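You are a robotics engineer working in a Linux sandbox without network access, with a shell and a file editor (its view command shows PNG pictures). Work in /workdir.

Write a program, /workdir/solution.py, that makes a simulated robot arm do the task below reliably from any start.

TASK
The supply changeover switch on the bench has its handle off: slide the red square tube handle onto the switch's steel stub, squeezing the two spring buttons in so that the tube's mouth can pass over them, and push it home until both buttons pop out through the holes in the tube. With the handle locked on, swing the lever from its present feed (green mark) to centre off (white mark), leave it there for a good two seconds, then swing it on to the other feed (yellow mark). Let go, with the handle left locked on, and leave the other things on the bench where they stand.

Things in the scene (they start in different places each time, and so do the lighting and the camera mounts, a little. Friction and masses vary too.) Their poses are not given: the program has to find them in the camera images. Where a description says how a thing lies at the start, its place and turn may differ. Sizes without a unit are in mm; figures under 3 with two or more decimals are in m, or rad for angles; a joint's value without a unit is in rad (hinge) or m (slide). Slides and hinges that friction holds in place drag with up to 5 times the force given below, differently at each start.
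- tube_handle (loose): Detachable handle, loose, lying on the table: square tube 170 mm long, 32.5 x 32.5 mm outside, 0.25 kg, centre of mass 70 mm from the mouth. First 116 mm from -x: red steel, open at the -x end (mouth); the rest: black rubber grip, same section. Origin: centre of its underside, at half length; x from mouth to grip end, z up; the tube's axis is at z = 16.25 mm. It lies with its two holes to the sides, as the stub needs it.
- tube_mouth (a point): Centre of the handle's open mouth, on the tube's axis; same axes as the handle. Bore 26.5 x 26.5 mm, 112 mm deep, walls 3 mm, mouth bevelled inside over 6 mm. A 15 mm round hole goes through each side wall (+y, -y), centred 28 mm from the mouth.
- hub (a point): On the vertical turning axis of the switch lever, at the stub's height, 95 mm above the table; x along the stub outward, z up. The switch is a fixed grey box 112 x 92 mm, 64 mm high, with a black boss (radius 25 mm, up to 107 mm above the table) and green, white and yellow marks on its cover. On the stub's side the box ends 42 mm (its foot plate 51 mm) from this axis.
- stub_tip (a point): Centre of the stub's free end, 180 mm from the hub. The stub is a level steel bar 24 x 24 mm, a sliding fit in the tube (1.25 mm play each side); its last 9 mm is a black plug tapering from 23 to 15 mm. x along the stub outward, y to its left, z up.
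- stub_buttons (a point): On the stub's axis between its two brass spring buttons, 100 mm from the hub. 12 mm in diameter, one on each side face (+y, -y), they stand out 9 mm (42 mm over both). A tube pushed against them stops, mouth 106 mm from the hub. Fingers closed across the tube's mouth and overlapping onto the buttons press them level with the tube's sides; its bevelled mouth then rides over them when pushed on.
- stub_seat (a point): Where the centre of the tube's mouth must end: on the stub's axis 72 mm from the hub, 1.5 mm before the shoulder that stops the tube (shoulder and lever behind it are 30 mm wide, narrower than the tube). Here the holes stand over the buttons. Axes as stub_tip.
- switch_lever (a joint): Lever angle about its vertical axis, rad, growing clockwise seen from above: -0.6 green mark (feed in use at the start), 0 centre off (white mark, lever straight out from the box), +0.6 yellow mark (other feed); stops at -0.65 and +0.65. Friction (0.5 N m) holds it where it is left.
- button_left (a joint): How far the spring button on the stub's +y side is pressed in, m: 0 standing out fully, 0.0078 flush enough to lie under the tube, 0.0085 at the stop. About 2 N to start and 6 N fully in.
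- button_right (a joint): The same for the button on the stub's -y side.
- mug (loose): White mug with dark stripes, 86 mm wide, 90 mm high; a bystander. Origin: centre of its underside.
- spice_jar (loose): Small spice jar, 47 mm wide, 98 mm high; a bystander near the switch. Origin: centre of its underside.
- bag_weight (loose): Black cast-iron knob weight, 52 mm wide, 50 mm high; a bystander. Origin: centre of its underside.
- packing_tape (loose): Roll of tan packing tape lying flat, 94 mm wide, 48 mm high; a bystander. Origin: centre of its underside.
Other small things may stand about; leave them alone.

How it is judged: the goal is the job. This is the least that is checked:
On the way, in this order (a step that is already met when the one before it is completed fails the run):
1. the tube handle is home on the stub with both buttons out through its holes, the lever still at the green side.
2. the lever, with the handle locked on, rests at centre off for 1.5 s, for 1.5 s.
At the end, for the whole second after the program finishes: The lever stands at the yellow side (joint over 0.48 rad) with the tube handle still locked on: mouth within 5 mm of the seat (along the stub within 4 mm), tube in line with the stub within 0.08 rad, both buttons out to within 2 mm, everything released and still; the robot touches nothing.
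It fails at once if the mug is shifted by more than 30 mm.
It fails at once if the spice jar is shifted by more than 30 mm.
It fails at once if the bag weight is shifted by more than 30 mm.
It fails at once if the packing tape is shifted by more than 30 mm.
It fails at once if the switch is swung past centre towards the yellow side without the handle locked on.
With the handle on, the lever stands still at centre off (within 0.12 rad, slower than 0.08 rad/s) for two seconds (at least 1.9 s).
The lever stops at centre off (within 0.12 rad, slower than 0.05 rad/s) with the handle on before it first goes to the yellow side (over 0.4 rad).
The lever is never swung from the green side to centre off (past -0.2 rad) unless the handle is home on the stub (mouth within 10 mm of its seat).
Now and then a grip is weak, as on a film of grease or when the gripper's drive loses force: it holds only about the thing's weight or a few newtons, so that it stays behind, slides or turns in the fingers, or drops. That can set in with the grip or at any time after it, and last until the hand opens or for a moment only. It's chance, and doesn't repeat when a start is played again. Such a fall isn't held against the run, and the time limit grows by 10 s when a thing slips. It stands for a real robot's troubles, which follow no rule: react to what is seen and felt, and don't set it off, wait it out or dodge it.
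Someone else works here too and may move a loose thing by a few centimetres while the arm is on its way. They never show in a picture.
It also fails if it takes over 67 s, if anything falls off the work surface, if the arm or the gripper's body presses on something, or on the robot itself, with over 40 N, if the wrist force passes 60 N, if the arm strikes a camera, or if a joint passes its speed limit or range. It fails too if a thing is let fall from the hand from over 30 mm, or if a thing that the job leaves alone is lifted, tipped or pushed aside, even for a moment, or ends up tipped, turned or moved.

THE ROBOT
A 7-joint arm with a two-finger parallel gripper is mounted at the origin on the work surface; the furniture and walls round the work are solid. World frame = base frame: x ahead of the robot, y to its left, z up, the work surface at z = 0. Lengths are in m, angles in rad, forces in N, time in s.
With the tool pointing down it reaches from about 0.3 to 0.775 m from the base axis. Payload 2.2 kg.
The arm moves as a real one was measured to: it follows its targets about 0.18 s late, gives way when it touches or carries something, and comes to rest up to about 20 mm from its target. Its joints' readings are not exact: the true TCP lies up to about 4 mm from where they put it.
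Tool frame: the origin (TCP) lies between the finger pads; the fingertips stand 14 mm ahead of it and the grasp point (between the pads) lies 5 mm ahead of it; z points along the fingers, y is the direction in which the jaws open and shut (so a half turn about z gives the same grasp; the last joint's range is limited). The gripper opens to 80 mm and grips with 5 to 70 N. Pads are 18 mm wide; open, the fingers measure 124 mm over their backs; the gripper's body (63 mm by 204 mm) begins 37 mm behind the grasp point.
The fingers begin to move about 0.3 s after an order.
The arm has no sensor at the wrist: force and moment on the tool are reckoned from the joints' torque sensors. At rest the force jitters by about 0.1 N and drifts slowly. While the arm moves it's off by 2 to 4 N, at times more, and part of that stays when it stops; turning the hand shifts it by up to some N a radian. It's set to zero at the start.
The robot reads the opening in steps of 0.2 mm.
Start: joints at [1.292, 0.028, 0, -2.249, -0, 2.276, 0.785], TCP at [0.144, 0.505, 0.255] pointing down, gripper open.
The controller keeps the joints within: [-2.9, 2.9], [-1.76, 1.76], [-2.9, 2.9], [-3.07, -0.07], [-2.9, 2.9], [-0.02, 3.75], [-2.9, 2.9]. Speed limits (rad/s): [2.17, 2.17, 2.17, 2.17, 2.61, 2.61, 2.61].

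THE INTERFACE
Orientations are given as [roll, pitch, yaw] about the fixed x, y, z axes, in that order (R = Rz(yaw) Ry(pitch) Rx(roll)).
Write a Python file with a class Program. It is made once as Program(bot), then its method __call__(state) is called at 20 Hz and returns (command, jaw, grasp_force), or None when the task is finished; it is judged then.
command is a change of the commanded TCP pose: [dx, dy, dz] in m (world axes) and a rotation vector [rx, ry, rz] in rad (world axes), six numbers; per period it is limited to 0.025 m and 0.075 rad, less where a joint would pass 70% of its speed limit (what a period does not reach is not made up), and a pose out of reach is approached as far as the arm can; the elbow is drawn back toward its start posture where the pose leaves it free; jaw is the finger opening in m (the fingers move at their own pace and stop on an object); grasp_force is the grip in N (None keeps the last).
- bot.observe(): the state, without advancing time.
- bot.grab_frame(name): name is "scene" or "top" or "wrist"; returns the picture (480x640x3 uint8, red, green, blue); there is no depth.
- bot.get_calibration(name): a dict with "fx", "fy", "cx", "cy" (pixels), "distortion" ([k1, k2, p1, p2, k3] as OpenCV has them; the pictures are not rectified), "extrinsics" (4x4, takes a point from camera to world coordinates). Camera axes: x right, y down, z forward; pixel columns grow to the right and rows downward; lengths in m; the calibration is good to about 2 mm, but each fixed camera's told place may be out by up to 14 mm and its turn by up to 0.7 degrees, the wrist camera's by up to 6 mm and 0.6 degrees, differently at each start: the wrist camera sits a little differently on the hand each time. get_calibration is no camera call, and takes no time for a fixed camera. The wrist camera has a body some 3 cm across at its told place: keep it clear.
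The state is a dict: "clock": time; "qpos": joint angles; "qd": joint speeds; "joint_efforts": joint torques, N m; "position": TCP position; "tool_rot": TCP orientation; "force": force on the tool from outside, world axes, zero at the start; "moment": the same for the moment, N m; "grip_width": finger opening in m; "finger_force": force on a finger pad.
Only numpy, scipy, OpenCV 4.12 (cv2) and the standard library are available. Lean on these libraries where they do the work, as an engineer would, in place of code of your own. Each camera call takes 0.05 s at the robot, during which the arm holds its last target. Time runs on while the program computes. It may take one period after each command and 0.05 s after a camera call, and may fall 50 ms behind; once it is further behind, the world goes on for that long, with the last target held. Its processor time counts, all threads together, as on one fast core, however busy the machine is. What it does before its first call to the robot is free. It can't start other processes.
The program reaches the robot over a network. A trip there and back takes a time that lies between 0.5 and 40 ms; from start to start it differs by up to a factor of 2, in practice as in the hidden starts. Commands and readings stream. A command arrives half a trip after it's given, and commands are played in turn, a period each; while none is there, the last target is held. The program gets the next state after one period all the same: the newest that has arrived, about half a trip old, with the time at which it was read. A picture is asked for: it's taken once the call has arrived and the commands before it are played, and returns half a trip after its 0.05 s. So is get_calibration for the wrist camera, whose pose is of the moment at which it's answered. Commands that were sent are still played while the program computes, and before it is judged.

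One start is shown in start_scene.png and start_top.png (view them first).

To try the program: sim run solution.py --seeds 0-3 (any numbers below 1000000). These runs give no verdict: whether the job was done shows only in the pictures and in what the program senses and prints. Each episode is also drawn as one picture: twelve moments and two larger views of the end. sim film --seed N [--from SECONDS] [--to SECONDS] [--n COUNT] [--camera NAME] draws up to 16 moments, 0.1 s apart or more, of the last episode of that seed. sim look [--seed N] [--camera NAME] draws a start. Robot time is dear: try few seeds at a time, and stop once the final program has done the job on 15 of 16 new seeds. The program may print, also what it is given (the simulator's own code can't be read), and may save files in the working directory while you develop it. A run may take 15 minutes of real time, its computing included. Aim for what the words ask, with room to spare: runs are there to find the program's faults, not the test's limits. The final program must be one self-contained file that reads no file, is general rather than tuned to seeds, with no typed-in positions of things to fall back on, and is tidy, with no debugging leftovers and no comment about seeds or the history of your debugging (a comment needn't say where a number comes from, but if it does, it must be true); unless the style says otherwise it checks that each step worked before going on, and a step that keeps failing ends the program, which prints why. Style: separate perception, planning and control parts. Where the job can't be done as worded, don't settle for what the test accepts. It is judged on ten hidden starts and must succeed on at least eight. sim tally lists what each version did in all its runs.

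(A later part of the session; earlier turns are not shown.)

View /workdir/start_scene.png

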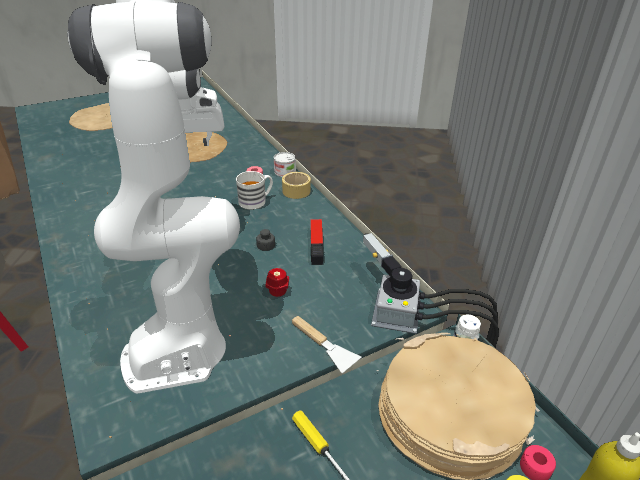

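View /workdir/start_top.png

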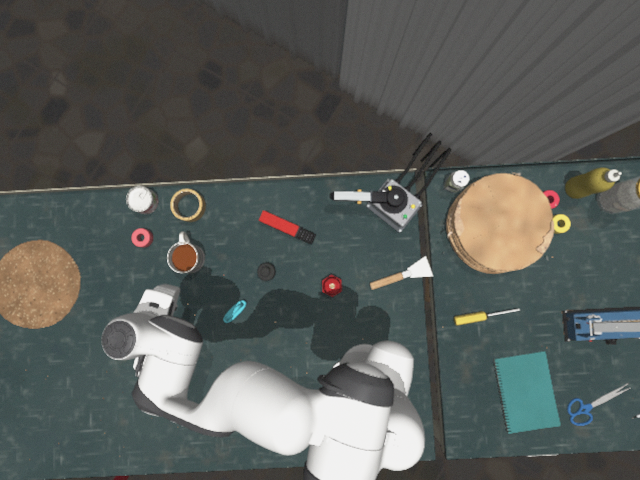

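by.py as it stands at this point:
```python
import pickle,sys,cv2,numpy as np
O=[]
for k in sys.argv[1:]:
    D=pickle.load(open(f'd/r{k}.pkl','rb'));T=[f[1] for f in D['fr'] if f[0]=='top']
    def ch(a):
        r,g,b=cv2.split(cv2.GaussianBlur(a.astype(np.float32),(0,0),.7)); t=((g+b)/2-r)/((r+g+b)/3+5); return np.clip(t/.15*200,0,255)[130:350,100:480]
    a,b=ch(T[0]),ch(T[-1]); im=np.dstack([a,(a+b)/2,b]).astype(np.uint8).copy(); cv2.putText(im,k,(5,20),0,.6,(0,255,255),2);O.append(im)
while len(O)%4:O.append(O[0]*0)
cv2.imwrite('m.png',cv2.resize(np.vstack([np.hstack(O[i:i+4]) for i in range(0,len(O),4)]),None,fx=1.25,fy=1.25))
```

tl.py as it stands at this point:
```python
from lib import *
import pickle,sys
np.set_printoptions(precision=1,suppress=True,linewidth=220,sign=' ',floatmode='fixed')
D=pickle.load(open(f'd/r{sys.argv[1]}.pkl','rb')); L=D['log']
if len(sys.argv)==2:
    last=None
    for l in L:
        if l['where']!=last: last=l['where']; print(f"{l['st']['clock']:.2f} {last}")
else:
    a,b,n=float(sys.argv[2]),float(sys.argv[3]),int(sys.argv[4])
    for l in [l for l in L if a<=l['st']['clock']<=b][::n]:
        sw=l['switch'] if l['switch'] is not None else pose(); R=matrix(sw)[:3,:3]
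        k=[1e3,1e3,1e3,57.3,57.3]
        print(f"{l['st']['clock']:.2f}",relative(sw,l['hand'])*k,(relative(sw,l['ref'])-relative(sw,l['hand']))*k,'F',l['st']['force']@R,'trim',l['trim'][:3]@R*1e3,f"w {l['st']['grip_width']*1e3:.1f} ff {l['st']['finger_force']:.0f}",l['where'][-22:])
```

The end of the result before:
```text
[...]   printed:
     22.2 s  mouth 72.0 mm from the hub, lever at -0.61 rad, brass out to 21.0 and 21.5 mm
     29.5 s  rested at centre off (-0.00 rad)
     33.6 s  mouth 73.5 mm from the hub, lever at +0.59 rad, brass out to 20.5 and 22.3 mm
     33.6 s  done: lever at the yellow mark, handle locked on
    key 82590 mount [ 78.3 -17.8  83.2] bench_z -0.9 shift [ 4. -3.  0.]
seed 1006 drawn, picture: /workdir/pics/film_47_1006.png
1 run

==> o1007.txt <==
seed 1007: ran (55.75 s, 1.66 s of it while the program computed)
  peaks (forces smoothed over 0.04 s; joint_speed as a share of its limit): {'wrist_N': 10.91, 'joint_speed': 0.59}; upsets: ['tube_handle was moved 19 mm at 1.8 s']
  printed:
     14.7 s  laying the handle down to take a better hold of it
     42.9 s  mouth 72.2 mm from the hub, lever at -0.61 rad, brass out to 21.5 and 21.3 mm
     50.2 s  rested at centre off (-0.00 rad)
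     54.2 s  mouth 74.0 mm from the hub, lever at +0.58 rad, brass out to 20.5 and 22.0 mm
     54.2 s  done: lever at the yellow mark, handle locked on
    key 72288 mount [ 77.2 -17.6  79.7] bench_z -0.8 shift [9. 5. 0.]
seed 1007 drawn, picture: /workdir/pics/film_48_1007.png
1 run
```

```bash
cd /workdir && sed -n 620,1270p solution.py
```

```bash
cd /workdir && python3 by.py 33602 82590 72288; python3 tl.py 72288 | head -120
```

View /workdir/m.png

```text
            if min(at_start, 0.012) - 0.02 * length <= best_merit:
                break
            out = hand + pose(length * np.cos(heading), length * np.sin(heading))
            merit = min(self._route_clearance([hand, out, at_height(out, 0.16)], held), 0.012) - 0.02 * length
            if merit > best_merit and (length == 0 or reachable(out)):
                best, best_merit = out, merit
        return best

    def route(self, hand, goal, held):
        """Waypoints that carry the tube to goal, no higher than the things in between call for."""
        goal = unwind(goal)
        for height in (0.050, 0.085, 0.106, 0.140, 0.155):
            height = max(height, goal[Z], hand[Z])
            across = [at_height(hand, height), at_height(goal, height)]
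            ends = min(self._route_clearance([end, end], held) for end in across)
            if ends > 0.008 and self._route_clearance(across, held) >= min(ends, 0.015) - 0.003:
                break
        return across + [goal]

    def resting_place(self, tube, grip, toward):
        """A pose on the bench where the tube can be laid from this grip and taken again for fitting."""
        centre, ideal = compose(tube, pose(TUBE_BALANCE)), pose(TUBE_BALANCE, 0, GRIP_RISE)
        now, last = wrist_angle(compose(tube, grip)), wrist_angle(compose(toward, ideal))
        options = []
        for dx, dy, yaw in lattice(*[np.arange(-0.30, 0.301, 0.025)] * 2, np.radians(np.arange(0, 360, 30))):
            bearing = WRIST_AT_ZERO_YAW + np.arctan2(centre[Y] + dy, centre[X] + dx)
            laying, taking = wrap(bearing - yaw - grip[YAW]), wrap(bearing - yaw)
            seconds = np.hypot(dx, dy) / 0.15 + (abs(laying - now) + abs(taking - laying) + abs(last - taking)) / 1.3
            options.append((seconds, centre[X] + dx, centre[Y] + dy, yaw))
        points = hand_points(JAW_BENCH)
        best, best_merit = None, -np.inf
        for seconds, x, y, yaw in sorted(options):
            cost = 0.002 * seconds
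            if 0.016 - cost <= best_merit:
                break
            place = compose(pose(x, y, TUBE_HALF, yaw), pose(-TUBE_BALANCE))
            if self.clearance([place], TUBE_POINTS) > 0.015:
                hands = [compose(place, g) for g in (grip, ideal)]
                clearance = self.clearance(hands, points) if all(map(reachable, hands)) else 0.0
                if clearance > 0.004 and min(clearance, 0.016) - cost > best_merit:
                    best, best_merit = place, min(clearance, 0.016) - cost
        if best is None:
            raise Failure("there is no free place on the bench to lay the handle down")
        return best


# ================================================================================ control

PERIOD = 0.05
LAG_WINDOW = np.linspace(0.11, 0.37, 6)     # the arm is where its targets were, on average, this long ago
TRIM_GAIN = 2.2                             # per second
SETTLING = 1.6                              # longest wait for the hand to arrive, s
GRIP_FORCE = 60.0

# The arm's links (modified Denavit-Hartenberg a, d, alpha) and a model of its servo.
LINKS = [(0, 0.333, 0), (0, 0, -np.pi / 2), (0, 0.316, np.pi / 2), (0.0825, 0, np.pi / 2),
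         (-0.0825, 0.384, -np.pi / 2), (0, 0, np.pi / 2), (0.088, 0, np.pi / 2)]
HAND_STIFFNESS = np.diag([400.0, 400.0, 400.0, 15.0, 15.0, 15.0])
JOINT_STIFFNESS = np.diag([40.0, 30.0, 50.0, 25.0, 35.0, 25.0, 10.0])
JOINT_FRICTION = np.array([0.35, 1.0, 0.45, 1.35, 0.7, 0.65, 0.4])      # N m, a little under what was measured
REVERSAL = 0.0007                           # joint travel over which the friction allowance builds up


def jacobian(angles, tcp):
    t, columns = np.eye(4), []
    for (a, d, alpha), angle in zip(LINKS, angles):
        ca, sa, c, s = np.cos(alpha), np.sin(alpha), np.cos(angle), np.sin(angle)
        t = t @ np.array([[c, -s, 0, a], [s * ca, c * ca, -sa, -sa * d], [s * sa, c * sa, ca, ca * d], [0, 0, 0, 1]])
        columns.append(np.r_[np.cross(t[:3, 2], tcp - t[:3, 3]), t[:3, 2]])
    return np.array(columns).T


class Dropped(Exception):
    """The fingers have closed on nothing while carrying the tube."""


class Arm:
    """Steers the hand along a reference pose.  Its motions are generators that yield once a period.

    Friction and load leave the arm short of its target.  So the target leads the reference by what
    the joints' friction takes, and in free space an integrator (the trim) removes the rest of the
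    error.  In contact the trim is frozen and the arm acts as a spring.
    """

    def __init__(self, state):
        self.hand = pose(yaw=state["tool_rot"][2])
        self.sense(state)
        self.reference = self.hand.copy()
        self.jaw, self.grip_force = JAW_OPEN, GRIP_FORCE
        self.trimming = True
        self.carrying = False
        self._trim = np.zeros(6)
        self._sliding = np.zeros(7)         # which way each joint is being driven, -1 to 1
        self._target = self.frame.copy()
        self._history = deque([np.r_[self.clock, self.reference]], maxlen=30)

    def sense(self, state):
        self.clock = state["clock"]
        self.frame = np.eye(4)
        self.frame[:3, :3] = Rotation.from_euler("xyz", state["tool_rot"]).as_matrix() @ HAND_TO_TOOL
        self.frame[:3, 3] = state["position"]
        hand = pose_of(self.frame)
        hand[YAW] = self.hand[YAW] + wrap(hand[YAW] - self.hand[YAW])
        self.hand = hand
        self.force = np.array(state["force"])
        self.width, self.squeeze = state["grip_width"], state["finger_force"]
        self._jacobian = jacobian(state["qpos"], hand[:3])
        self.speed = self._size(self._jacobian @ state["qd"])

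    def command(self):
        """The change of target for this period."""
        reference, previous = matrix(self.reference), self._history[-1][1:]
        error = self._tracking_error() if self.trimming else np.zeros(6)
        self._history.extend([np.r_[self.clock - 1e-3, previous], np.r_[self.clock, self.reference]])
        correction = TRIM_GAIN * PERIOD * error
        self._trim += correction
        lead = self._friction_lead(self._difference(reference, matrix(previous)) + correction)
        step = self._difference(self._shifted(reference, self._trim + lead), self._target)
        for part, most in ((slice(0, 3), 0.0245), (slice(3, 6), 0.074)):
            step[part] *= most / max(np.linalg.norm(step[part]), most)
        self._target = self._shifted(self._target, step)
        return step

    def _tracking_error(self):
        """How far the hand is from where it should be by now, allowing for its lag."""
        times, *tracks = np.array(self._history).T
        recent = np.array([np.interp(self.clock - LAG_WINDOW, times, track) for track in tracks]).T
        velocity = self._difference(matrix(recent[0]), matrix(recent[-1])) / np.ptp(LAG_WINDOW)
        error = self._difference(matrix(recent.mean(axis=0)), self.frame)
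        for part, slow, most in ((slice(0, 3), 0.02, 0.015), (slice(3, 6), 0.1, 0.05)):
            # Along the motion, the error is mostly uncertainty about the lag.
            v, e = velocity[part], error[part]
            error[part] = np.clip(e - v * (e @ v) / (v @ v + slow ** 2), -most, most)
        return error

    def _friction_lead(self, motion):
        """Offset of the target that overcomes the joints' friction for a wanted motion of the hand."""
        j = self._jacobian
        self._sliding = np.clip(self._sliding + np.linalg.pinv(j) @ motion / REVERSAL, -1, 1)
        return j @ np.linalg.solve(j.T @ HAND_STIFFNESS @ j + JOINT_STIFFNESS, JOINT_FRICTION * self._sliding)

    @staticmethod
    def _difference(a, b):
        return np.r_[a[:3, 3] - b[:3, 3], Rotation.from_matrix(a[:3, :3] @ b[:3, :3].T).as_rotvec()]

    @staticmethod
    def _size(motion):
        """Size of a motion, a turn counting as at the end of an 8 cm lever."""
        return max(np.linalg.norm(motion[:3]), 0.08 * np.linalg.norm(motion[3:]))

    @staticmethod
    def _shifted(t, change):
        result = t.copy()
        result[:3, :3] = Rotation.from_rotvec(change[3:]).as_matrix() @ t[:3, :3]
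        result[:3, 3] += change[:3]
        return result

    def tick(self):
        yield
        if self.carrying and self.width < 2 * TUBE_HALF - 0.006:
            self.carrying = False
            raise Dropped

    def wait(self, seconds):
        end = self.clock + seconds
        while self.clock < end:
            yield from self.tick()

    def move(self, goal, speed=0.42, within=0.006, max_force=np.inf, stop=0.7):
        """Go straight to goal and wait until the hand is within reach of it (None: do not wait).

        stop is the time taken to slow down.  Returns False if the force on the hand changed by more than max_force on the way.
        """
        start, goal, rest_force = self.reference.copy(), unwind(goal), self.force
        change = goal - start
        cruise = max(np.linalg.norm(change[:3]) / speed, np.linalg.norm(change[YAW:]) / 1.4,
                     abs(wrist_angle(goal) - wrist_angle(start)) / 1.65)
        # A long, tapering stop keeps the arm from overshooting.
        taper = np.linspace(1, 0, int(np.clip(3 * cruise, 0.15, stop) / PERIOD) + 1, endpoint=False)
        taper[:2] *= (0.4, 0.8)
        profile = np.convolve(np.ones(int(cruise / PERIOD) + 1), taper)
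        shares = np.r_[np.cumsum(profile) / profile.sum(), np.ones(int(SETTLING / PERIOD))]
        for count, share in enumerate(shares):
            if count >= len(profile) and (within is None or self._miss() <= within):
                break
            self.reference = start + share * change
            yield from self.tick()
            if np.linalg.norm(self.force - rest_force) > max_force:
                self.let_up()
                return False
        return True

    def _miss(self):
        """Distance from the reference, with an allowance for the hand's coasting on."""
        return self._size(self._difference(matrix(self.reference), self.frame)) + 0.06 * self.speed

    def come_to_rest(self):
        deadline = self.clock + 1.0
        while self.speed > 0.015 and self.clock < deadline:
            yield from self.tick()

    def let_up(self):
        """Take the spring load off whatever the hand is pushing."""
        self.reference = self.hand.copy()
        self._history.append(np.r_[self.clock, self.reference])
        self._sliding[:] = 0

    def press(self, direction, force, reach, speed=0.03, until=lambda: False):
        """Push along a direction until it takes the given force, the reference has gone reach, or until()."""
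        rest_force, start = self.force, self.reference.copy()
        for travel in np.arange(speed * PERIOD, reach, speed * PERIOD):
            self.reference = start + pose(*(travel * direction))
            yield from self.tick()
            if (rest_force - self.force) @ direction > force or until():
                return

    def close(self):
        """Close the jaws; returns whether they came to rest across the tube."""
        self.jaw, self.grip_force, self.trimming = 0.0, GRIP_FORCE, False
        yield from self.wait(0.45)
        for _ in range(20):
            before = self.width
            yield from self.wait(0.08)
            if abs(self.width - before) < 0.0005:
                break
        return self.holds_tube()

    def holds_tube(self):
        return abs(self.width - 2 * TUBE_HALF) < 0.002

    def grips_firmly(self):
        return self.holds_tube() and self.squeeze > 0.88 * GRIP_FORCE

    def open(self, jaw):
        self.jaw, self.carrying = jaw, False
        deadline = self.clock + 1.5
        while self.clock < deadline and self.width < min(jaw - 0.002, 0.050):
            yield from self.tick()
        self.trimming = True


# =================================================================================== task

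HOVER = 0.165                   # TCP height at which the empty hand clears everything
LAST_LOOKS = (0.068, 0.095, 0.125)      # TCP heights for the last look before a grasp, lowest first
R_APPROACH = R_TIP + 0.018      # where the mouth waits before it goes onto the stub
R_SWING = 0.165                 # where the lever is held to turn it
JAW_STUB = 0.058                # opening that passes the buttons
DWELL = 2.4                     # seconds at centre off
ATTEMPTS = 4
ABSENT, LOOSE, LOCKED = range(3)


class Program:
    """The job, step by step.  Each step is a generator that checks its own result."""

    def __init__(self, bot):
        self.arm = Arm(bot.observe())
        self.cameras = Cameras(bot, self.arm)
        self.home = self.arm.hand.copy()
        self.planner = None
        self.switch = None          # pose of the lever as last seen
        self.green_yaw = None
        self.bench_z = 0.0          # height of the bench by the joint readings
        self.top_shift = np.zeros(3)
        self.tube = None            # pose of the tube as last seen
        self.held = None            # its pose in the hand
        self.at_buttons = False     # whether it is known to stand on the stub against the buttons
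        self.steps = self.run()

    def __call__(self, state):
        self.arm.sense(state)
        try:
            next(self.steps)
        except StopIteration:
            return None
        except Failure as failure:
            self.report(f"giving up: {failure}")
            return None
        return self.arm.command(), self.arm.jaw, self.arm.grip_force

    def report(self, text):
        print(f"{self.arm.clock:5.1f} s  {text}")

    def run(self):
        yield from self.survey()
        for _ in range(ATTEMPTS):
            yield from self.put_on_stub()
            if (yield from self.lock()):
                break
            self.report("the handle has come off the stub")
            self.tube = self.on_bench(self.tube)
        else:
            raise Failure("the handle does not stay on the stub")
        yield from self.throw()
        self.report("done: lever at the yellow mark, handle locked on")

    # ---- finding things

    def survey(self):
        """Find switch, tube and obstacles from above, then measure the switch from close by."""
        arm, cameras = self.arm, self.cameras
        top = cameras.top()
        rough = spot_switch(top, SEARCH_GRID, ALL_YAWS)
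        tube = spot_tube(top, SEARCH_GRID, TUBE_HALF, ALL_YAWS)
        if rough is None or tube is None:
            raise Failure("the top camera does not show both the switch and the handle")
        rough = spot_switch_near(top, rough, 0.012)
        guess, calibrated = rough, cameras.calibrate()
        for _ in range(ATTEMPTS):
            yield from arm.move(cameras.over(guess, 0.160, 0.235), within=0.012)
            view = yield from cameras.wrist()
            calibrated = calibrated or cameras.calibrate()
            guess = spot_switch_near(view, guess, 0.045)
            yield from arm.move(cameras.over(guess, 0.160, 0.185), within=0.005)
< truncated lines 316-364 >
...f.report("the handle slipped out of the fingers")
                self.tube = compose(arm.hand, self.held)
                arm.let_up()
                yield from arm.open(JAW_BENCH)
                mouth = relative(self.switch, self.tube)
                if mouth[X] < R_TIP and np.hypot(mouth[Y], mouth[Z]) < 0.015:
                    return
                self.tube = self.on_bench(self.tube)
        raise Failure("the handle could not be brought onto the stub")

    def lookout(self):
        """Hand pose from which to look at the tube, on the way to the likely grasp."""
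        try:
            grip = self.planner.grasp(self.tube).grip
        except Failure:                     # the tube's place is only a guess so far
            grip = pose(TUBE_BALANCE)
        hand = compose(self.tube, pose(np.clip(grip[X], *FITTING_GRIPS), yaw=grip[YAW]))
        if abs(wrist_angle(hand)) > WRIST_RANGE + 0.1:
            hand[YAW] += np.pi
        return at_height(hand, HOVER)

    def reach_for_tube(self):
        """Bring the open fingers round the tube, looking again on the way in case it is moved."""
        for attempt in range(ATTEMPTS + 2):
            yield from self.rise()
            yield from self.arm.move(self.lookout(), within=0.012)
            view = yield from self.cameras.wrist()
            seen = find_tube(view, self.tube, 0.09, ALL_YAWS)
            if seen is None:
                self.tube = yield from self.find_from_above()
                continue
            if hole_on_top(view, seen):
                raise Failure("the handle has rolled over and lies with its holes up and down")
            confirmed = attempt > 0 and np.linalg.norm((seen - self.tube)[:2]) < 0.003
            self.tube = self.on_bench(seen)
            grasp = self.planner.grasp(self.tube)
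            if (yield from self.descend(grasp, () if confirmed else LAST_LOOKS)):
                return grasp
        raise Failure("the fingers could not be brought round the handle")

    def descend(self, grasp, look_heights):
        """Lower the hand from its hover into a grasp; returns False if the tube is no longer there."""
        arm = self.arm
        hand, arm.jaw = unwind(compose(self.tube, grasp.grip)), grasp.jaw
        if np.abs((hand - arm.reference)[[X, Y, YAW, PITCH]] / [0.005, 0.005, 0.05, 0.05]).max() > 1:
            yield from arm.move(at_height(hand, HOVER), within=0.006)
        for stop in (at_height(hand, height) for height in look_heights):
            if self.cameras.can_measure(relative(stop, self.tube)):
                yield from arm.move(stop, speed=0.2, within=0.004, max_force=15)
                seen = measure_tube((yield from self.cameras.wrist()), self.tube,
                                    (0.005, 0.005, 0.0002, 0.05, 1e-5), (30, 12, 4, 3))
                if seen is None or np.linalg.norm((compose(seen, grasp.grip) - hand)[:2]) > 0.006:
                    self.report("the handle has been moved")
                    return False
                self.tube = self.on_bench(seen)
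                break
        if not (yield from arm.move(compose(self.tube, grasp.grip), speed=0.09, within=0.002, max_force=12)):
            self.report("the hand met something on its way down")
            return False
        return True

    def pick(self):
        """Take the tube and lift it just clear of the bench."""
        arm = self.arm
        grasp = yield from self.reach_for_tube()
        for _ in range(ATTEMPTS + 2):
            if (yield from arm.close()) and arm.grips_firmly():
                self.held, arm.trimming = inverse(grasp.grip), True
                yield from arm.move(arm.reference + pose(z=0.016), speed=0.1, within=0.008)
                if arm.grips_firmly() and self.check_hold(slide=np.inf):
                    arm.carrying = True
                    return
            self.report("the fingers have no good hold of the handle")
            yield from arm.open(grasp.jaw)
            if not (yield from self.descend(grasp, LAST_LOOKS)):
                grasp = yield from self.reach_for_tube()
        raise Failure("the handle could not be picked up")

    def check_hold(self, slide=0.006, sink=0.006, turn=0.12):
        """Measure the tube in the hand; returns whether it sits about as it did."""
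        if not self.cameras.can_measure(self.held):
            return self.arm.holds_tube()
        seen = tube_in_hand(self.cameras.in_hand(), self.held)
        if seen is None:
            return False
        change = np.abs(inverse(seen) - inverse(self.held))
        self.held = seen
        return change[X] < slide and change[Z] < sink and change[PITCH] < turn and self.arm.holds_tube()

    def carry(self, goal):
        """Take the tube to a pose."""
        arm = self.arm
        out = self.planner.way_out(arm.reference, self.held)
        for waypoint in [out] + self.planner.route(out, compose(goal, inverse(self.held)), self.held):
            if np.abs(unwind(waypoint) - arm.reference).max() > 0.001:
                yield from arm.move(waypoint, speed=0.3, within=0.010, stop=0.45)

    def lay_down(self):
        """Put the held tube on a free part of the bench, turned so that it can be taken for fitting."""
        arm, grip = self.arm, inverse(self.held)
        self.tube = self.on_bench(self.planner.resting_place(compose(arm.reference, self.held), grip, self.switch))
        yield from self.carry(self.tube + pose(z=0.014))
        down = compose(self.tube, grip)
        yield from arm.move(down, speed=0.06, within=0.003, max_force=12)
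        if arm.hand[Z] > down[Z] + 0.010:       # it has turned in the fingers: let the bench turn it back
            arm.grip_force = 8.0
            yield from arm.move(down, speed=0.06, within=0.003, max_force=20)
        yield from arm.open(JAW_BENCH)

    def mouth_radius(self, tube):
        return relative(self.switch, tube)[X]

    def move_mouth(self, radius, up=0.0, **manner):
        """Bring the held tube in line with the stub, its mouth at a radius."""
        return self.arm.move(compose(compose(self.switch, pose(radius, 0, up)), inverse(self.held)), **manner)

    def insert(self):
        """Slide the held tube onto the stub as far as the buttons and let go; returns whether it went on."""
        arm = self.arm
        yield from self.carry(compose(self.switch, pose(R_APPROACH)))
        for up in (0.0, 0.003, -0.003):
            if not (self.check_hold(slide=np.inf, sink=0.008) and arm.grips_firmly()
                    and fit_for_fitting(inverse(self.held), slack=0.010)):
                return False
            yield from self.move_mouth(R_TIP + 0.010, up, speed=0.05, within=0.002)
            free = yield from self.move_mouth(R_STEEL_END - 0.015, up, speed=0.05, within=None, max_force=14,
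                                              stop=0.2)
            arm.trimming = False
            if free and self.check_hold():
                felt = yield from self.slide_to_buttons(R_STEEL_END - 0.015)
                self.at_buttons = self.check_hold(slide=0.003) and felt
            self.tube = compose(arm.hand, self.held)
            if self.mouth_radius(self.tube) < R_STEEL_END - 0.020:
                yield from arm.open(JAW_STUB if self.at_buttons else JAW_OPEN)
                return True
            self.report("the mouth caught on the end of the stub")
            yield from self.back_off()
        return False

    def slide_to_buttons(self, radius):
        """Push the held tube on from a radius; returns whether it was felt to stop at the buttons."""
        arm, inward = self.arm, -matrix(self.switch)[:3, X]
        end = arm.reference + pose(*((radius - R_BLOCKED) * inward))
        if not (yield from arm.move(end - pose(*(0.003 * inward)), speed=0.09, within=None, max_force=20, stop=0.4)):
            return False
        yield from arm.press(inward, 7, 0.035)
        yield from arm.wait(0.15)
        arm.let_up()
        return arm.grips_firmly() and abs((arm.hand - end)[:3] @ inward) < 0.005

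    def back_off(self):
        """Draw the held tube clear of the stub, even if it slides in the fingers."""
        for _ in range(ATTEMPTS):
            yield from self.move_mouth(R_APPROACH, speed=0.08, within=0.010)
            self.check_hold()
            if self.mouth_radius(compose(self.arm.hand, self.held)) > R_TIP + 0.004:
                self.arm.trimming = True
                return
        raise Failure("the handle is jammed on the end of the stub")

    # ---- on the stub

    def inspect(self):
        """Look at the stub from above: the tube is ABSENT from it, LOOSE on it or LOCKED."""
        verdict = ABSENT
        for height in (0.150, 0.180):
            above = self.cameras.over(self.switch, max(self.mouth_radius(self.tube), 0.090) + 0.085, height)
            yield from self.arm.move(above, speed=0.2, within=0.007)
            view = yield from self.cameras.wrist()
            yaws = self.switch[YAW] + np.radians(np.arange(-12, 13, 3))
            tube = find_tube_on_stub(view, at_height(self.tube, self.switch[Z]), yaws)
            if tube is None:
                continue
            self.tube, verdict = tube, LOOSE
            self.switch[YAW] = self.bearing(compose(tube, pose(0.040)))
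            radius, buttons = self.mouth_radius(tube), button_reach(view, tube)
            self.report(f"mouth {radius * 1e3:.1f} mm from the hub, lever at {self.lever_angle():+.2f} rad, "
                        f"brass out to {buttons[0] * 1e3:.1f} and {buttons[1] * 1e3:.1f} mm")
            if abs(radius - R_SEAT) > 0.005:
                break
            if buttons.min() > TUBE_HALF + 0.002 and buttons.sum() > 2 * BUTTON_REACH - 0.002:
                return LOCKED
        return verdict

    def bearing(self, point):
        """Yaw of the line from the hub to a point."""
        local = relative(self.switch, point)
        return self.switch[YAW] + np.arctan2(local[Y], local[X])

    def lever_angle(self):
        return self.green_yaw - self.switch[YAW] - LEVER_THROW

    def take_on_stub(self, radius):
        """Close the fingers across the stub's axis at a radius; returns whether they hold the tube."""
        hand = compose(self.switch, pose(radius, 0, GRASP_POINT))
        if (yield from self.arm.move(hand, speed=0.12, within=0.002, max_force=15)):
            return (yield from self.arm.close())
        return False

    def lock(self):
        """Get the tube over the buttons and home; returns False if it turns out not to be on the stub."""
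        for _ in range(2 * ATTEMPTS):
            if self.at_buttons:
                radius = R_BLOCKED
            else:
                verdict = yield from self.inspect()
                if verdict != LOOSE:
                    return verdict == LOCKED
                radius = self.mouth_radius(self.tube)
            self.at_buttons = False
            if radius > R_BLOCKED + 0.005:
                if (yield from self.take_on_stub(radius + 0.035)):
                    self.at_buttons = yield from self.slide_to_buttons(radius)
                    self.tube = compose(self.switch, pose(R_BLOCKED))
            # The pads go half on the tube and half on the buttons, and press those in.
            elif (yield from self.take_on_stub(np.clip(radius - 0.0015, R_SEAT + 0.004, R_BLOCKED - 0.001))):
                travel = yield from self.push_home(radius)
                self.tube = compose(self.switch, pose(radius - travel))
                if not self.arm.grips_firmly():
                    self.report("the grip on the mouth gave way")
                    self.at_buttons = radius > R_BLOCKED - 0.002 and abs(travel) < 0.0015
            yield from self.arm.open(JAW_STUB if self.at_buttons else JAW_OPEN)
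        raise Failure("the buttons did not come out through the holes")

    def push_home(self, radius):
        """Push the held tube from a radius to the shoulder; returns how far the hand went."""
        arm = self.arm
        inward, start = -matrix(self.switch)[:3, X], arm.hand[:3]

        def travel():
            return (arm.hand[:3] - start) @ inward

        if radius < R_SEAT + 0.005:         # home but not locked: draw the holes back across the buttons
            yield from arm.press(-inward, 10, 0.03, speed=0.02, until=lambda: radius - travel() > R_SEAT + 0.002)
            arm.let_up()
        yield from arm.press(inward, 30, radius - R_SHOULDER + 0.06, speed=0.045,
                             until=lambda: radius - travel() < R_SEAT or not arm.grips_firmly())
        if arm.grips_firmly():
            yield from arm.wait(0.2)
        arm.let_up()
        yield from arm.wait(0.15)
        return travel()

    def swing(self, angle):
        """Turn the held lever to an angle; returns whether it got there with the fingers' hold kept."""
        arm = self.arm
        grip, offset = relative(self.switch, arm.reference), self.switch[YAW] - self.bearing(arm.hand)
        led, speed, deadline = self.switch.copy(), 0.0, arm.clock + 6.0
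        while (arm.holds_tube() and abs(self.lever_angle() - angle) > 0.02 and arm.clock < deadline
               and abs(led[YAW] - self.switch[YAW]) < 0.5):
            # The reference runs ahead of the lever by as much as its friction calls for.
            wanted = np.clip(1.8 * (self.lever_angle() - angle), -0.55, 0.55)
            speed = np.clip(wanted, speed - 0.08, speed + 0.08)
            led[YAW] += speed * PERIOD
            arm.reference = unwind(compose(led, grip))
            yield from arm.tick()
            self.switch[YAW] = self.bearing(arm.hand) + offset
        arm.let_up()
        yield from arm.wait(0.3)
        self.switch[YAW] = self.bearing(arm.hand) + offset
        self.tube = compose(self.switch, pose(R_SEAT))
        return arm.holds_tube() and abs(self.lever_angle() - angle) < 0.06

    def dwell(self):
        """Keep the lever where it is; returns whether it stayed still."""
        before = self.bearing(self.arm.hand)
        yield from self.arm.wait(DWELL)
        return self.arm.holds_tube() and abs(self.bearing(self.arm.hand) - before) < 0.03

    def throw(self):
        """Swing the lever to centre off, rest there, swing it on to yellow and let go."""
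        rested = False
        for _ in range(ATTEMPTS):
            if (yield from self.take_on_stub(R_SWING)):
                if not rested:
                    rested = (yield from self.swing(0.0)) and (yield from self.dwell())
                    if rested:
                        self.report(f"rested at centre off ({self.lever_angle():+.2f} rad)")
                if rested:
                    yield from self.swing(LEVER_THROW)
            yield from self.arm.open(JAW_OPEN)
            if (yield from self.inspect()) != LOCKED:
                raise Failure("the handle is no longer locked on")
            if rested and self.lever_angle() > LEVER_THROW - 0.06:
                return
        raise Failure("the lever could not be turned to its mark")
```

```text
0.03 survey/move
2.64 survey/wrist/come_to_rest
2.99 survey/move
4.05 survey/wrist/come_to_rest
4.75 put_on_stub/pick/reach_for_tube/move
7.47 put_on_stub/pick/reach_for_tube/wrist/come_to_rest
7.53 put_on_stub/pick/reach_for_tube/descend/move
11.93 put_on_stub/pick/reach_for_tube/descend/wrist/come_to_rest
12.03 put_on_stub/pick/reach_for_tube/descend/move
13.32 put_on_stub/pick/close/wait
13.97 put_on_stub/pick/move
14.68 put_on_stub/lay_down/carry/move
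18.87 put_on_stub/lay_down/move
19.97 put_on_stub/lay_down/open
20.57 put_on_stub/pick/reach_for_tube/rise/move
21.37 put_on_stub/pick/reach_for_tube/move
24.32 put_on_stub/pick/reach_for_tube/wrist/come_to_rest
24.67 put_on_stub/pick/reach_for_tube/descend/move
26.12 put_on_stub/pick/reach_for_tube/descend/wrist/come_to_rest
26.18 put_on_stub/pick/reach_for_tube/descend/move
27.42 put_on_stub/pick/close/wait
28.27 put_on_stub/pick/move
28.97 put_on_stub/insert/carry/move
31.76 put_on_stub/insert/move
33.46 put_on_stub/insert/slide_to_buttons/move
34.51 put_on_stub/insert/slide_to_buttons/press
35.11 put_on_stub/insert/slide_to_buttons/wait
35.26 put_on_stub/insert/open
35.95 lock/take_on_stub/move
38.85 lock/take_on_stub/close/wait
39.65 lock/push_home/press
40.75 lock/push_home/wait
41.10 lock/open
41.70 lock/inspect/move
42.70 lock/inspect/wrist/come_to_rest
42.80 throw/take_on_stub/move
44.69 throw/take_on_stub/close/wait
45.74 throw/swing
47.49 throw/swing/wait
47.79 throw/dwell/wait
50.19 throw/swing
51.89 throw/swing/wait
52.19 throw/open
52.79 throw/inspect/move
53.94 throw/inspect/wrist/come_to_rest
54.14
```

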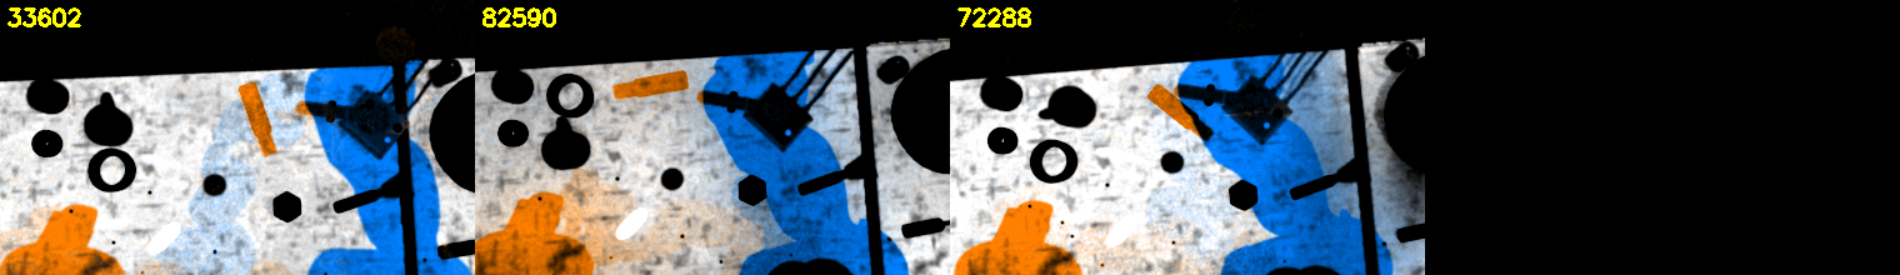

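```bash
cd /workdir && cat tl.py; python3 tl.py 72288 35 41.7 3 | tail -50; python3 tl.py 33602 | tail -50; python3 tl.py 82590 | tail -28; sed -n 933,985p solution.py
```

```text
from lib import *
import pickle,sys
np.set_printoptions(precision=1,suppress=True,linewidth=220,sign=' ',floatmode='fixed')
D=pickle.load(open(f'd/r{sys.argv[1]}.pkl','rb')); L=D['log']
if len(sys.argv)==2:
    last=None
    for l in L:
        if l['where']!=last: last=l['where']; print(f"{l['st']['clock']:.2f} {last}")
else:
    a,b,n=float(sys.argv[2]),float(sys.argv[3]),int(sys.argv[4])
    for l in [l for l in L if a<=l['st']['clock']<=b][::n]:
        sw=l['switch'] if l['switch'] is not None else pose(); R=matrix(sw)[:3,:3]
        k=[1e3,1e3,1e3,57.3,57.3]
        print(f"{l['st']['clock']:.2f}",relative(sw,l['hand'])*k,(relative(sw,l['ref'])-relative(sw,l['hand']))*k,'F',l['st']['force']@R,'trim',l['trim'][:3]@R*1e3,f"w {l['st']['grip_width']*1e3:.1f} ff {l['st']['finger_force']:.0f}",l['where'][-22:])
35.01 [ 177.2    2.9   12.5    0.1    0.6] [-15.5  -3.4  -0.8   0.3   0.7] F [ 7.6  3.2 -2.8] trim [ 0.8 -4.0  9.8] w 32.2 ff 60 slide_to_buttons/press
35.16 [ 177.0    3.0   12.8    0.2    0.3] [-16.8  -3.5  -1.2   0.2   1.0] F [ 9.8  3.3 -3.0] trim [ 0.8 -4.0  9.8] w 32.2 ff 60 /slide_to_buttons/wait
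35.40 [ 176.9    3.2   12.9    0.3    0.1] [ 0.0 -0.0 -0.0 -0.0  0.1] F [10.6  2.8 -3.0] trim [ 0.8 -4.0  9.8] w 32.2 ff 60 ut_on_stub/insert/open
35.55 [ 177.6    3.6   13.0    0.4    0.0] [-0.6 -0.5 -0.1 -0.1  0.2] F [ 2.6  1.0 -1.9] trim [ 0.8 -4.0  9.8] w 32.2 ff 60 ut_on_stub/insert/open
35.70 [ 177.7    3.7   13.0    0.4    0.0] [-0.7 -0.6 -0.1 -0.1  0.2] F [ 2.3  0.9 -1.9] trim [ 0.8 -4.0  9.8] w 32.5 ff 27 ut_on_stub/insert/open
35.85 [178.3   2.6  14.3   0.4  -0.1] [-1.4  0.5 -1.4 -0.1  0.3] F [ 1.3  1.0  0.7] trim [ 0.8 -4.0  9.8] w 43.8 ff 0 ut_on_stub/insert/open
36.00 [178.6   1.8  15.2   0.3  -0.2] [-2.9  1.3 -2.5 -0.1  0.4] F [ 1.1  1.0  0.8] trim [ 0.4 -3.7  9.3] w 56.5 ff 0 lock/take_on_stub/move
36.15 [178.4   1.5  15.4   0.3  -0.2] [-9.6  1.3 -3.4 -0.1  0.4] F [ 1.2  1.2  0.3] trim [-0.1 -3.2  8.5] w 57.9 ff 0 lock/take_on_stub/move
36.30 [175.5   0.5  16.6   0.3  -0.2] [-18.4   1.7  -5.9  -0.1   0.3] F [ 2.2  1.1  0.2] trim [-0.3 -2.5  7.3] w 57.9 ff 0 lock/take_on_stub/move
36.45 [166.7  -0.1  16.2   0.2  -0.1] [-24.4   1.7  -7.1  -0.0   0.2] F [ 1.7  1.4  1.7] trim [-0.3 -1.6  5.9] w 58.1 ff 0 lock/take_on_stub/move
36.60 [153.4  -0.8  13.8   0.1  -0.0] [-27.4   1.7  -6.4  -0.0   0.1] F [ 1.8 -0.2  1.7] trim [-0.2 -0.6  4.6] w 58.1 ff 0 lock/take_on_stub/move
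36.75 [138.3  -0.7  10.2   0.1   0.0] [-24.1   1.1  -4.1  -0.0  -0.0] F [ 0.9  0.1  1.7] trim [-0.1  0.2  3.9] w 58.1 ff 0 lock/take_on_stub/move
36.90 [123.3  -0.1   7.0   0.1   0.0] [-15.5   0.2  -1.6  -0.1  -0.0] F [ 1.1 -0.1  1.6] trim [-0.1  0.7  3.8] w 58.1 ff 0 lock/take_on_stub/move
37.05 [ 112.2    0.9    5.4    0.0    0.0] [-7.1 -0.9 -0.3 -0.0 -0.0] F [-0.7 -0.1  0.0] trim [-0.1  0.6  3.9] w 58.1 ff 0 lock/take_on_stub/move
37.20 [106.8   2.0   5.2  -0.0  -0.0] [-2.3 -2.0 -0.2  0.0  0.0] F [-0.1 -0.5  0.0] trim [ 0.0  0.2  4.0] w 58.1 ff 0 lock/take_on_stub/move
37.35 [105.4   2.7   5.6  -0.0  -0.1] [-0.9 -2.7 -0.6  0.0  0.1] F [-0.0 -1.2  0.3] trim [ 0.1 -0.7  3.9] w 58.1 ff 0 lock/take_on_stub/move
37.50 [105.9   1.8   6.0   0.1  -0.1] [-1.4 -1.8 -1.0 -0.1  0.1] F [-0.9 -0.1  0.1] trim [-0.2 -1.4  3.6] w 58.1 ff 0 lock/take_on_stub/move
37.65 [ 106.8    0.2    6.1    0.5    0.1] [-2.3 -0.2 -1.1 -0.5 -0.1] F [-0.8  0.4  0.6] trim [-0.9 -1.6  3.3] w 58.1 ff 0 lock/take_on_stub/move
37.80 [106.8  -0.5   5.7   0.4   0.2] [-2.3  0.5 -0.7 -0.4 -0.2] F [-0.3  0.9  0.4] trim [-1.7 -1.6  3.0] w 58.1 ff 0 lock/take_on_stub/move
37.95 [104.6  -1.4   5.3   0.2   0.2] [-0.1  1.4 -0.3 -0.2 -0.2] F [-0.4  0.6  0.4] trim [-2.0 -1.2  2.9] w 58.1 ff 0 lock/take_on_stub/move
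38.10 [102.1  -1.0   3.9  -0.0   0.2] [ 2.4  1.0  1.1  0.0 -0.2] F [ 0.3  0.3  0.4] trim [-1.4 -0.8  3.1] w 58.1 ff 0 lock/take_on_stub/move
38.25 [101.8   0.2   3.5  -0.0   0.1] [ 2.7 -0.2  1.5  0.0 -0.1] F [ 0.3  0.1  0.2] trim [-0.5 -0.7  3.6] w 58.1 ff 0 lock/take_on_stub/move
38.40 [ 103.3    0.8    4.6    0.1    0.0] [ 1.2 -0.8  0.4 -0.1 -0.0] F [-0.5 -0.0  0.2] trim [ 0.1 -0.9  3.9] w 58.1 ff 0 lock/take_on_stub/move
38.55 [ 104.9    0.7    5.9    0.3    0.2] [-0.4 -0.7 -0.9 -0.3 -0.2] F [-0.8 -0.2  0.2] trim [ 0.1 -1.2  3.7] w 58.1 ff 0 lock/take_on_stub/move
38.70 [106.0  -0.6   7.2   0.3   0.1] [-1.5  0.6 -2.2 -0.3 -0.1] F [-0.1 -0.1  0.6] trim [-0.3 -1.2  3.1] w 58.1 ff 0 lock/take_on_stub/move
38.85 [105.7  -0.8   6.8   0.3   0.1] [-1.2  0.8 -1.8 -0.3 -0.1] F [ 0.1 -0.2  1.2] trim [-0.6 -1.0  2.7] w 58.1 ff 0 ake_on_stub/close/wait
39.00 [104.2   0.6   4.9   0.2  -0.0] [ 0.3 -0.6  0.1 -0.2  0.0] F [ 0.7 -0.6  1.2] trim [-0.6 -1.0  2.7] w 58.1 ff 0 ake_on_stub/close/wait
39.15 [103.3   1.4   4.0   0.1  -0.0] [ 1.2 -1.4  1.0 -0.1  0.0] F [ 0.6 -0.3  1.1] trim [-0.6 -1.0  2.7] w 58.1 ff 0 ake_on_stub/close/wait
39.30 [103.2   1.3   4.0   0.1  -0.0] [ 1.3 -1.3  1.0 -0.1  0.0] F [ 0.6 -0.5  1.3] trim [-0.6 -1.0  2.7] w 51.1 ff 0 ake_on_stub/close/wait
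39.45 [103.1   1.6   3.8   0.1  -0.0] [ 1.4 -1.6  1.2 -0.1  0.0] F [-0.9  0.0  3.9] trim [-0.6 -1.0  2.7] w 36.5 ff 3 ake_on_stub/close/wait
39.60 [103.1   1.4   3.9   0.0  -0.1] [ 1.4 -1.4  1.1 -0.0  0.1] F [ 0.1  0.1  2.7] trim [-0.6 -1.0  2.7] w 31.3 ff 60 ake_on_stub/close/wait
39.75 [103.1   1.4   3.9   0.0  -0.1] [-5.4 -1.4  1.1 -0.0  0.1] F [ 0.0  0.0  2.8] trim [-0.6 -1.0  2.7] w 31.3 ff 60 lock/push_home/press
39.90 [102.9   1.4   3.9  -0.1  -0.2] [-11.9  -1.4   1.1   0.1   0.2] F [ 3.6 -0.3  0.6] trim [-0.6 -1.0  2.7] w 31.3 ff 60 lock/push_home/press
40.05 [102.8   1.5   3.9  -0.1  -0.4] [-18.5  -1.5   1.1   0.1   0.4] F [ 6.8 -0.8 -0.2] trim [-0.6 -1.0  2.7] w 31.3 ff 60 lock/push_home/press
40.20 [101.8   1.7   3.8  -0.0  -0.6] [-24.3  -1.7   1.2   0.0   0.6] F [ 8.5 -0.4 -0.8] trim [-0.6 -1.0  2.7] w 31.3 ff 60 lock/push_home/press
40.35 [96.4  1.6  3.8  0.0 -0.6] [-25.6  -1.6   1.2  -0.0   0.6] F [ 6.9 -1.2 -0.5] trim [-0.6 -1.0  2.7] w 31.3 ff 60 lock/push_home/press
40.50 [89.3  1.5  3.6  0.1 -0.6] [-25.3  -1.5   1.4  -0.1   0.6] F [ 2.7 -0.4  0.5] trim [-0.6 -1.0  2.7] w 31.3 ff 60 lock/push_home/press
40.65 [75.3  0.7  3.6 -0.2 -0.4] [-18.0  -0.7   1.4   0.2   0.4] F [ 0.1  0.0  0.1] trim [-0.6 -1.0  2.7] w 31.3 ff 60 lock/push_home/press
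40.80 [67.7  0.5  3.7 -0.2 -0.5] [-12.7  -0.5   1.3   0.2   0.5] F [ 5.7 -1.7 -0.4] trim [-0.6 -1.0  2.7] w 31.3 ff 60 lock/push_home/wait
40.95 [67.6  0.6  3.7 -0.1 -0.6] [ 0.0  0.0  0.0  0.0  0.0] F [ 7.5 -2.0 -1.1] trim [-0.6 -1.0  2.7] w 31.3 ff 60 lock/push_home/wait
41.10 [67.8  0.7  3.7 -0.0 -0.6] [-0.2 -0.1  0.0 -0.0  0.0] F [ 3.3 -2.9 -0.4] trim [-0.6 -1.0  2.7] w 31.3 ff 60 lock/open
41.25 [68.0  0.8  3.7 -0.0 -0.6] [-0.3 -0.2  0.0 -0.1  0.0] F [ 0.2 -1.8  0.6] trim [-0.6 -1.0  2.7] w 31.3 ff 60 lock/open
41.40 [68.0  0.8  3.7 -0.0 -0.6] [-0.3 -0.2  0.0 -0.1  0.0] F [ 0.2 -1.9  0.6] trim [-0.6 -1.0  2.7] w 31.3 ff 60 lock/open
41.55 [68.0  0.8  3.7 -0.0 -0.6] [-0.3 -0.2  0.0 -0.1  0.0] F [-1.0 -1.7  1.4] trim [-0.6 -1.0  2.7] w 38.4 ff 0 lock/open
41.70 [68.0  0.8  3.7 -0.0 -0.6] [-0.1 -0.0  0.4 -0.1  0.0] F [-0.9 -1.9  1.4] trim [-0.6 -1.1  2.7] w 52.9 ff 0 lock/inspect/move
13.18 put_on_stub/pick/close/wait
14.03 put_on_stub/pick/move
14.72 put_on_stub/lay_down/carry/move
16.62 put_on_stub/lay_down/move
17.52 put_on_stub/lay_down/open
18.12 put_on_stub/pick/reach_for_tube/rise/move
18.93 put_on_stub/pick/reach_for_tube/move
21.88 put_on_stub/pick/reach_for_tube/wrist/come_to_rest
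21.93 put_on_stub/pick/reach_for_tube/descend/move
23.39 put_on_stub/pick/reach_for_tube/descend/wrist/come_to_rest
23.44 put_on_stub/pick/reach_for_tube/descend/move
24.73 put_on_stub/pick/close/wait
25.58 put_on_stub/pick/move
26.28 put_on_stub/pick/open
26.88 put_on_stub/pick/descend/move
27.78 put_on_stub/pick/reach_for_tube/rise/move
28.58 put_on_stub/pick/reach_for_tube/move
28.73 put_on_stub/pick/reach_for_tube/wrist/come_to_rest
29.28 put_on_stub/pick/reach_for_tube/descend/move
32.25 put_on_stub/pick/close/wait
33.10 put_on_stub/pick/move
33.80 put_on_stub/insert/carry/move
35.64 put_on_stub/insert/move
37.43 put_on_stub/insert/slide_to_buttons/move
38.48 put_on_stub/insert/slide_to_buttons/press
39.23 put_on_stub/insert/slide_to_buttons/wait
39.38 put_on_stub/insert/open
40.08 lock/take_on_stub/move
42.28 lock/take_on_stub/close/wait
43.03 lock/push_home/press
43.13 lock/push_home/wait
43.28 lock/open
43.88 lock/take_on_stub/move
44.23 lock/take_on_stub/close/wait
44.98 lock/push_home/press
46.03 lock/push_home/wait
46.38 lock/open
46.98 lock/inspect/move
47.93 lock/inspect/wrist/come_to_rest
48.08 throw/take_on_stub/move
50.08 throw/take_on_stub/close/wait
51.08 throw/swing
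52.83 throw/swing/wait
53.13 throw/dwell/wait
55.53 throw/swing
57.23 throw/swing/wait
57.53 throw/open
58.13 throw/inspect/move
59.23 throw/inspect/wrist/come_to_rest
59.43 
8.21 put_on_stub/pick/reach_for_tube/descend/wrist/come_to_rest
8.31 put_on_stub/pick/reach_for_tube/descend/move
9.54 put_on_stub/pick/close/wait
10.19 put_on_stub/pick/move
10.84 put_on_stub/insert/carry/move
12.43 put_on_stub/insert/move
14.11 put_on_stub/insert/slide_to_buttons/move
15.14 put_on_stub/insert/slide_to_buttons/press
15.74 put_on_stub/insert/slide_to_buttons/wait
15.89 put_on_stub/insert/open
16.57 lock/take_on_stub/move
18.32 lock/take_on_stub/close/wait
19.07 lock/push_home/press
20.07 lock/push_home/wait
20.43 lock/open
21.02 lock/inspect/move
22.02 lock/inspect/wrist/come_to_rest
22.07 throw/take_on_stub/move
24.01 throw/take_on_stub/close/wait
24.96 throw/swing
26.71 throw/swing/wait
27.06 throw/dwell/wait
29.46 throw/swing
31.21 throw/swing/wait
31.56 throw/open
32.16 throw/inspect/move
33.26 throw/inspect/wrist/come_to_rest
33.56 
            guess = spot_switch_near(view, guess, 0.045)
            yield from arm.move(cameras.over(guess, 0.160, 0.185), within=0.005)
            self.switch = measure_switch((yield from cameras.wrist()), guess)
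            if calibrated and self.switch is not None:
                break
        else:
            raise Failure("the wrist camera cannot make out the stub or the fingers")
        self.green_yaw = self.switch[YAW]
        self.bench_z = self.switch[Z] - STUB_HEIGHT

        # The stub, seen by both cameras, shows how far the top camera is out.
        middle = pose(R_MIDDLE)
        self.top_shift[:2] = (compose(self.switch, middle) - compose(rough, middle))[:2]
        top.camera[:3, 3] += self.top_shift
        self.tube = self.on_bench(tube + pose(*self.top_shift))
        self.planner = Planner(OBSTACLE_GRID, *obstacle_masks(top, OBSTACLE_GRID, self.tube, self.switch), self.switch)

    def on_bench(self, tube):
        return pose(tube[X], tube[Y], self.bench_z + TUBE_HALF, tube[YAW])

    def rise(self):
        if self.arm.reference[Z] < HOVER - 0.005:
            yield from self.arm.move(at_height(self.arm.reference, HOVER), speed=0.3, within=0.025, stop=0.3)

    def find_from_above(self):
        """Take the arm out of the top camera's way and find the tube with it."""
        yield from self.arm.move(self.home, within=0.02)
        top = self.cameras.top()
        top.camera[:3, 3] += self.top_shift
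        tube = spot_tube(top, SEARCH_GRID, TUBE_HALF, ALL_YAWS)
        if tube is None:
            raise Failure("the handle is nowhere to be seen on the bench")
        return self.on_bench(tube)

    # ---- from the bench onto the stub

    def put_on_stub(self):
        """Bring the tube from the bench onto the stub, by way of a second grasp where the first will not do."""
        arm = self.arm
        for _ in range(ATTEMPTS + 2):
            try:
                yield from self.pick()
                if not fit_for_fitting(inverse(self.held), slack=0.006):
                    self.report("laying the handle down to take a better hold of it")
                elif (yield from self.insert()):
                    return
                else:
                    self.report("the handle did not go onto the stub; laying it down to take it afresh")
                yield from self.lay_down()
            except Dropped:
                self.report("the handle slipped out of the fingers")
                self.tube = compose(arm.hand, self.held)
                arm.let_up()
```

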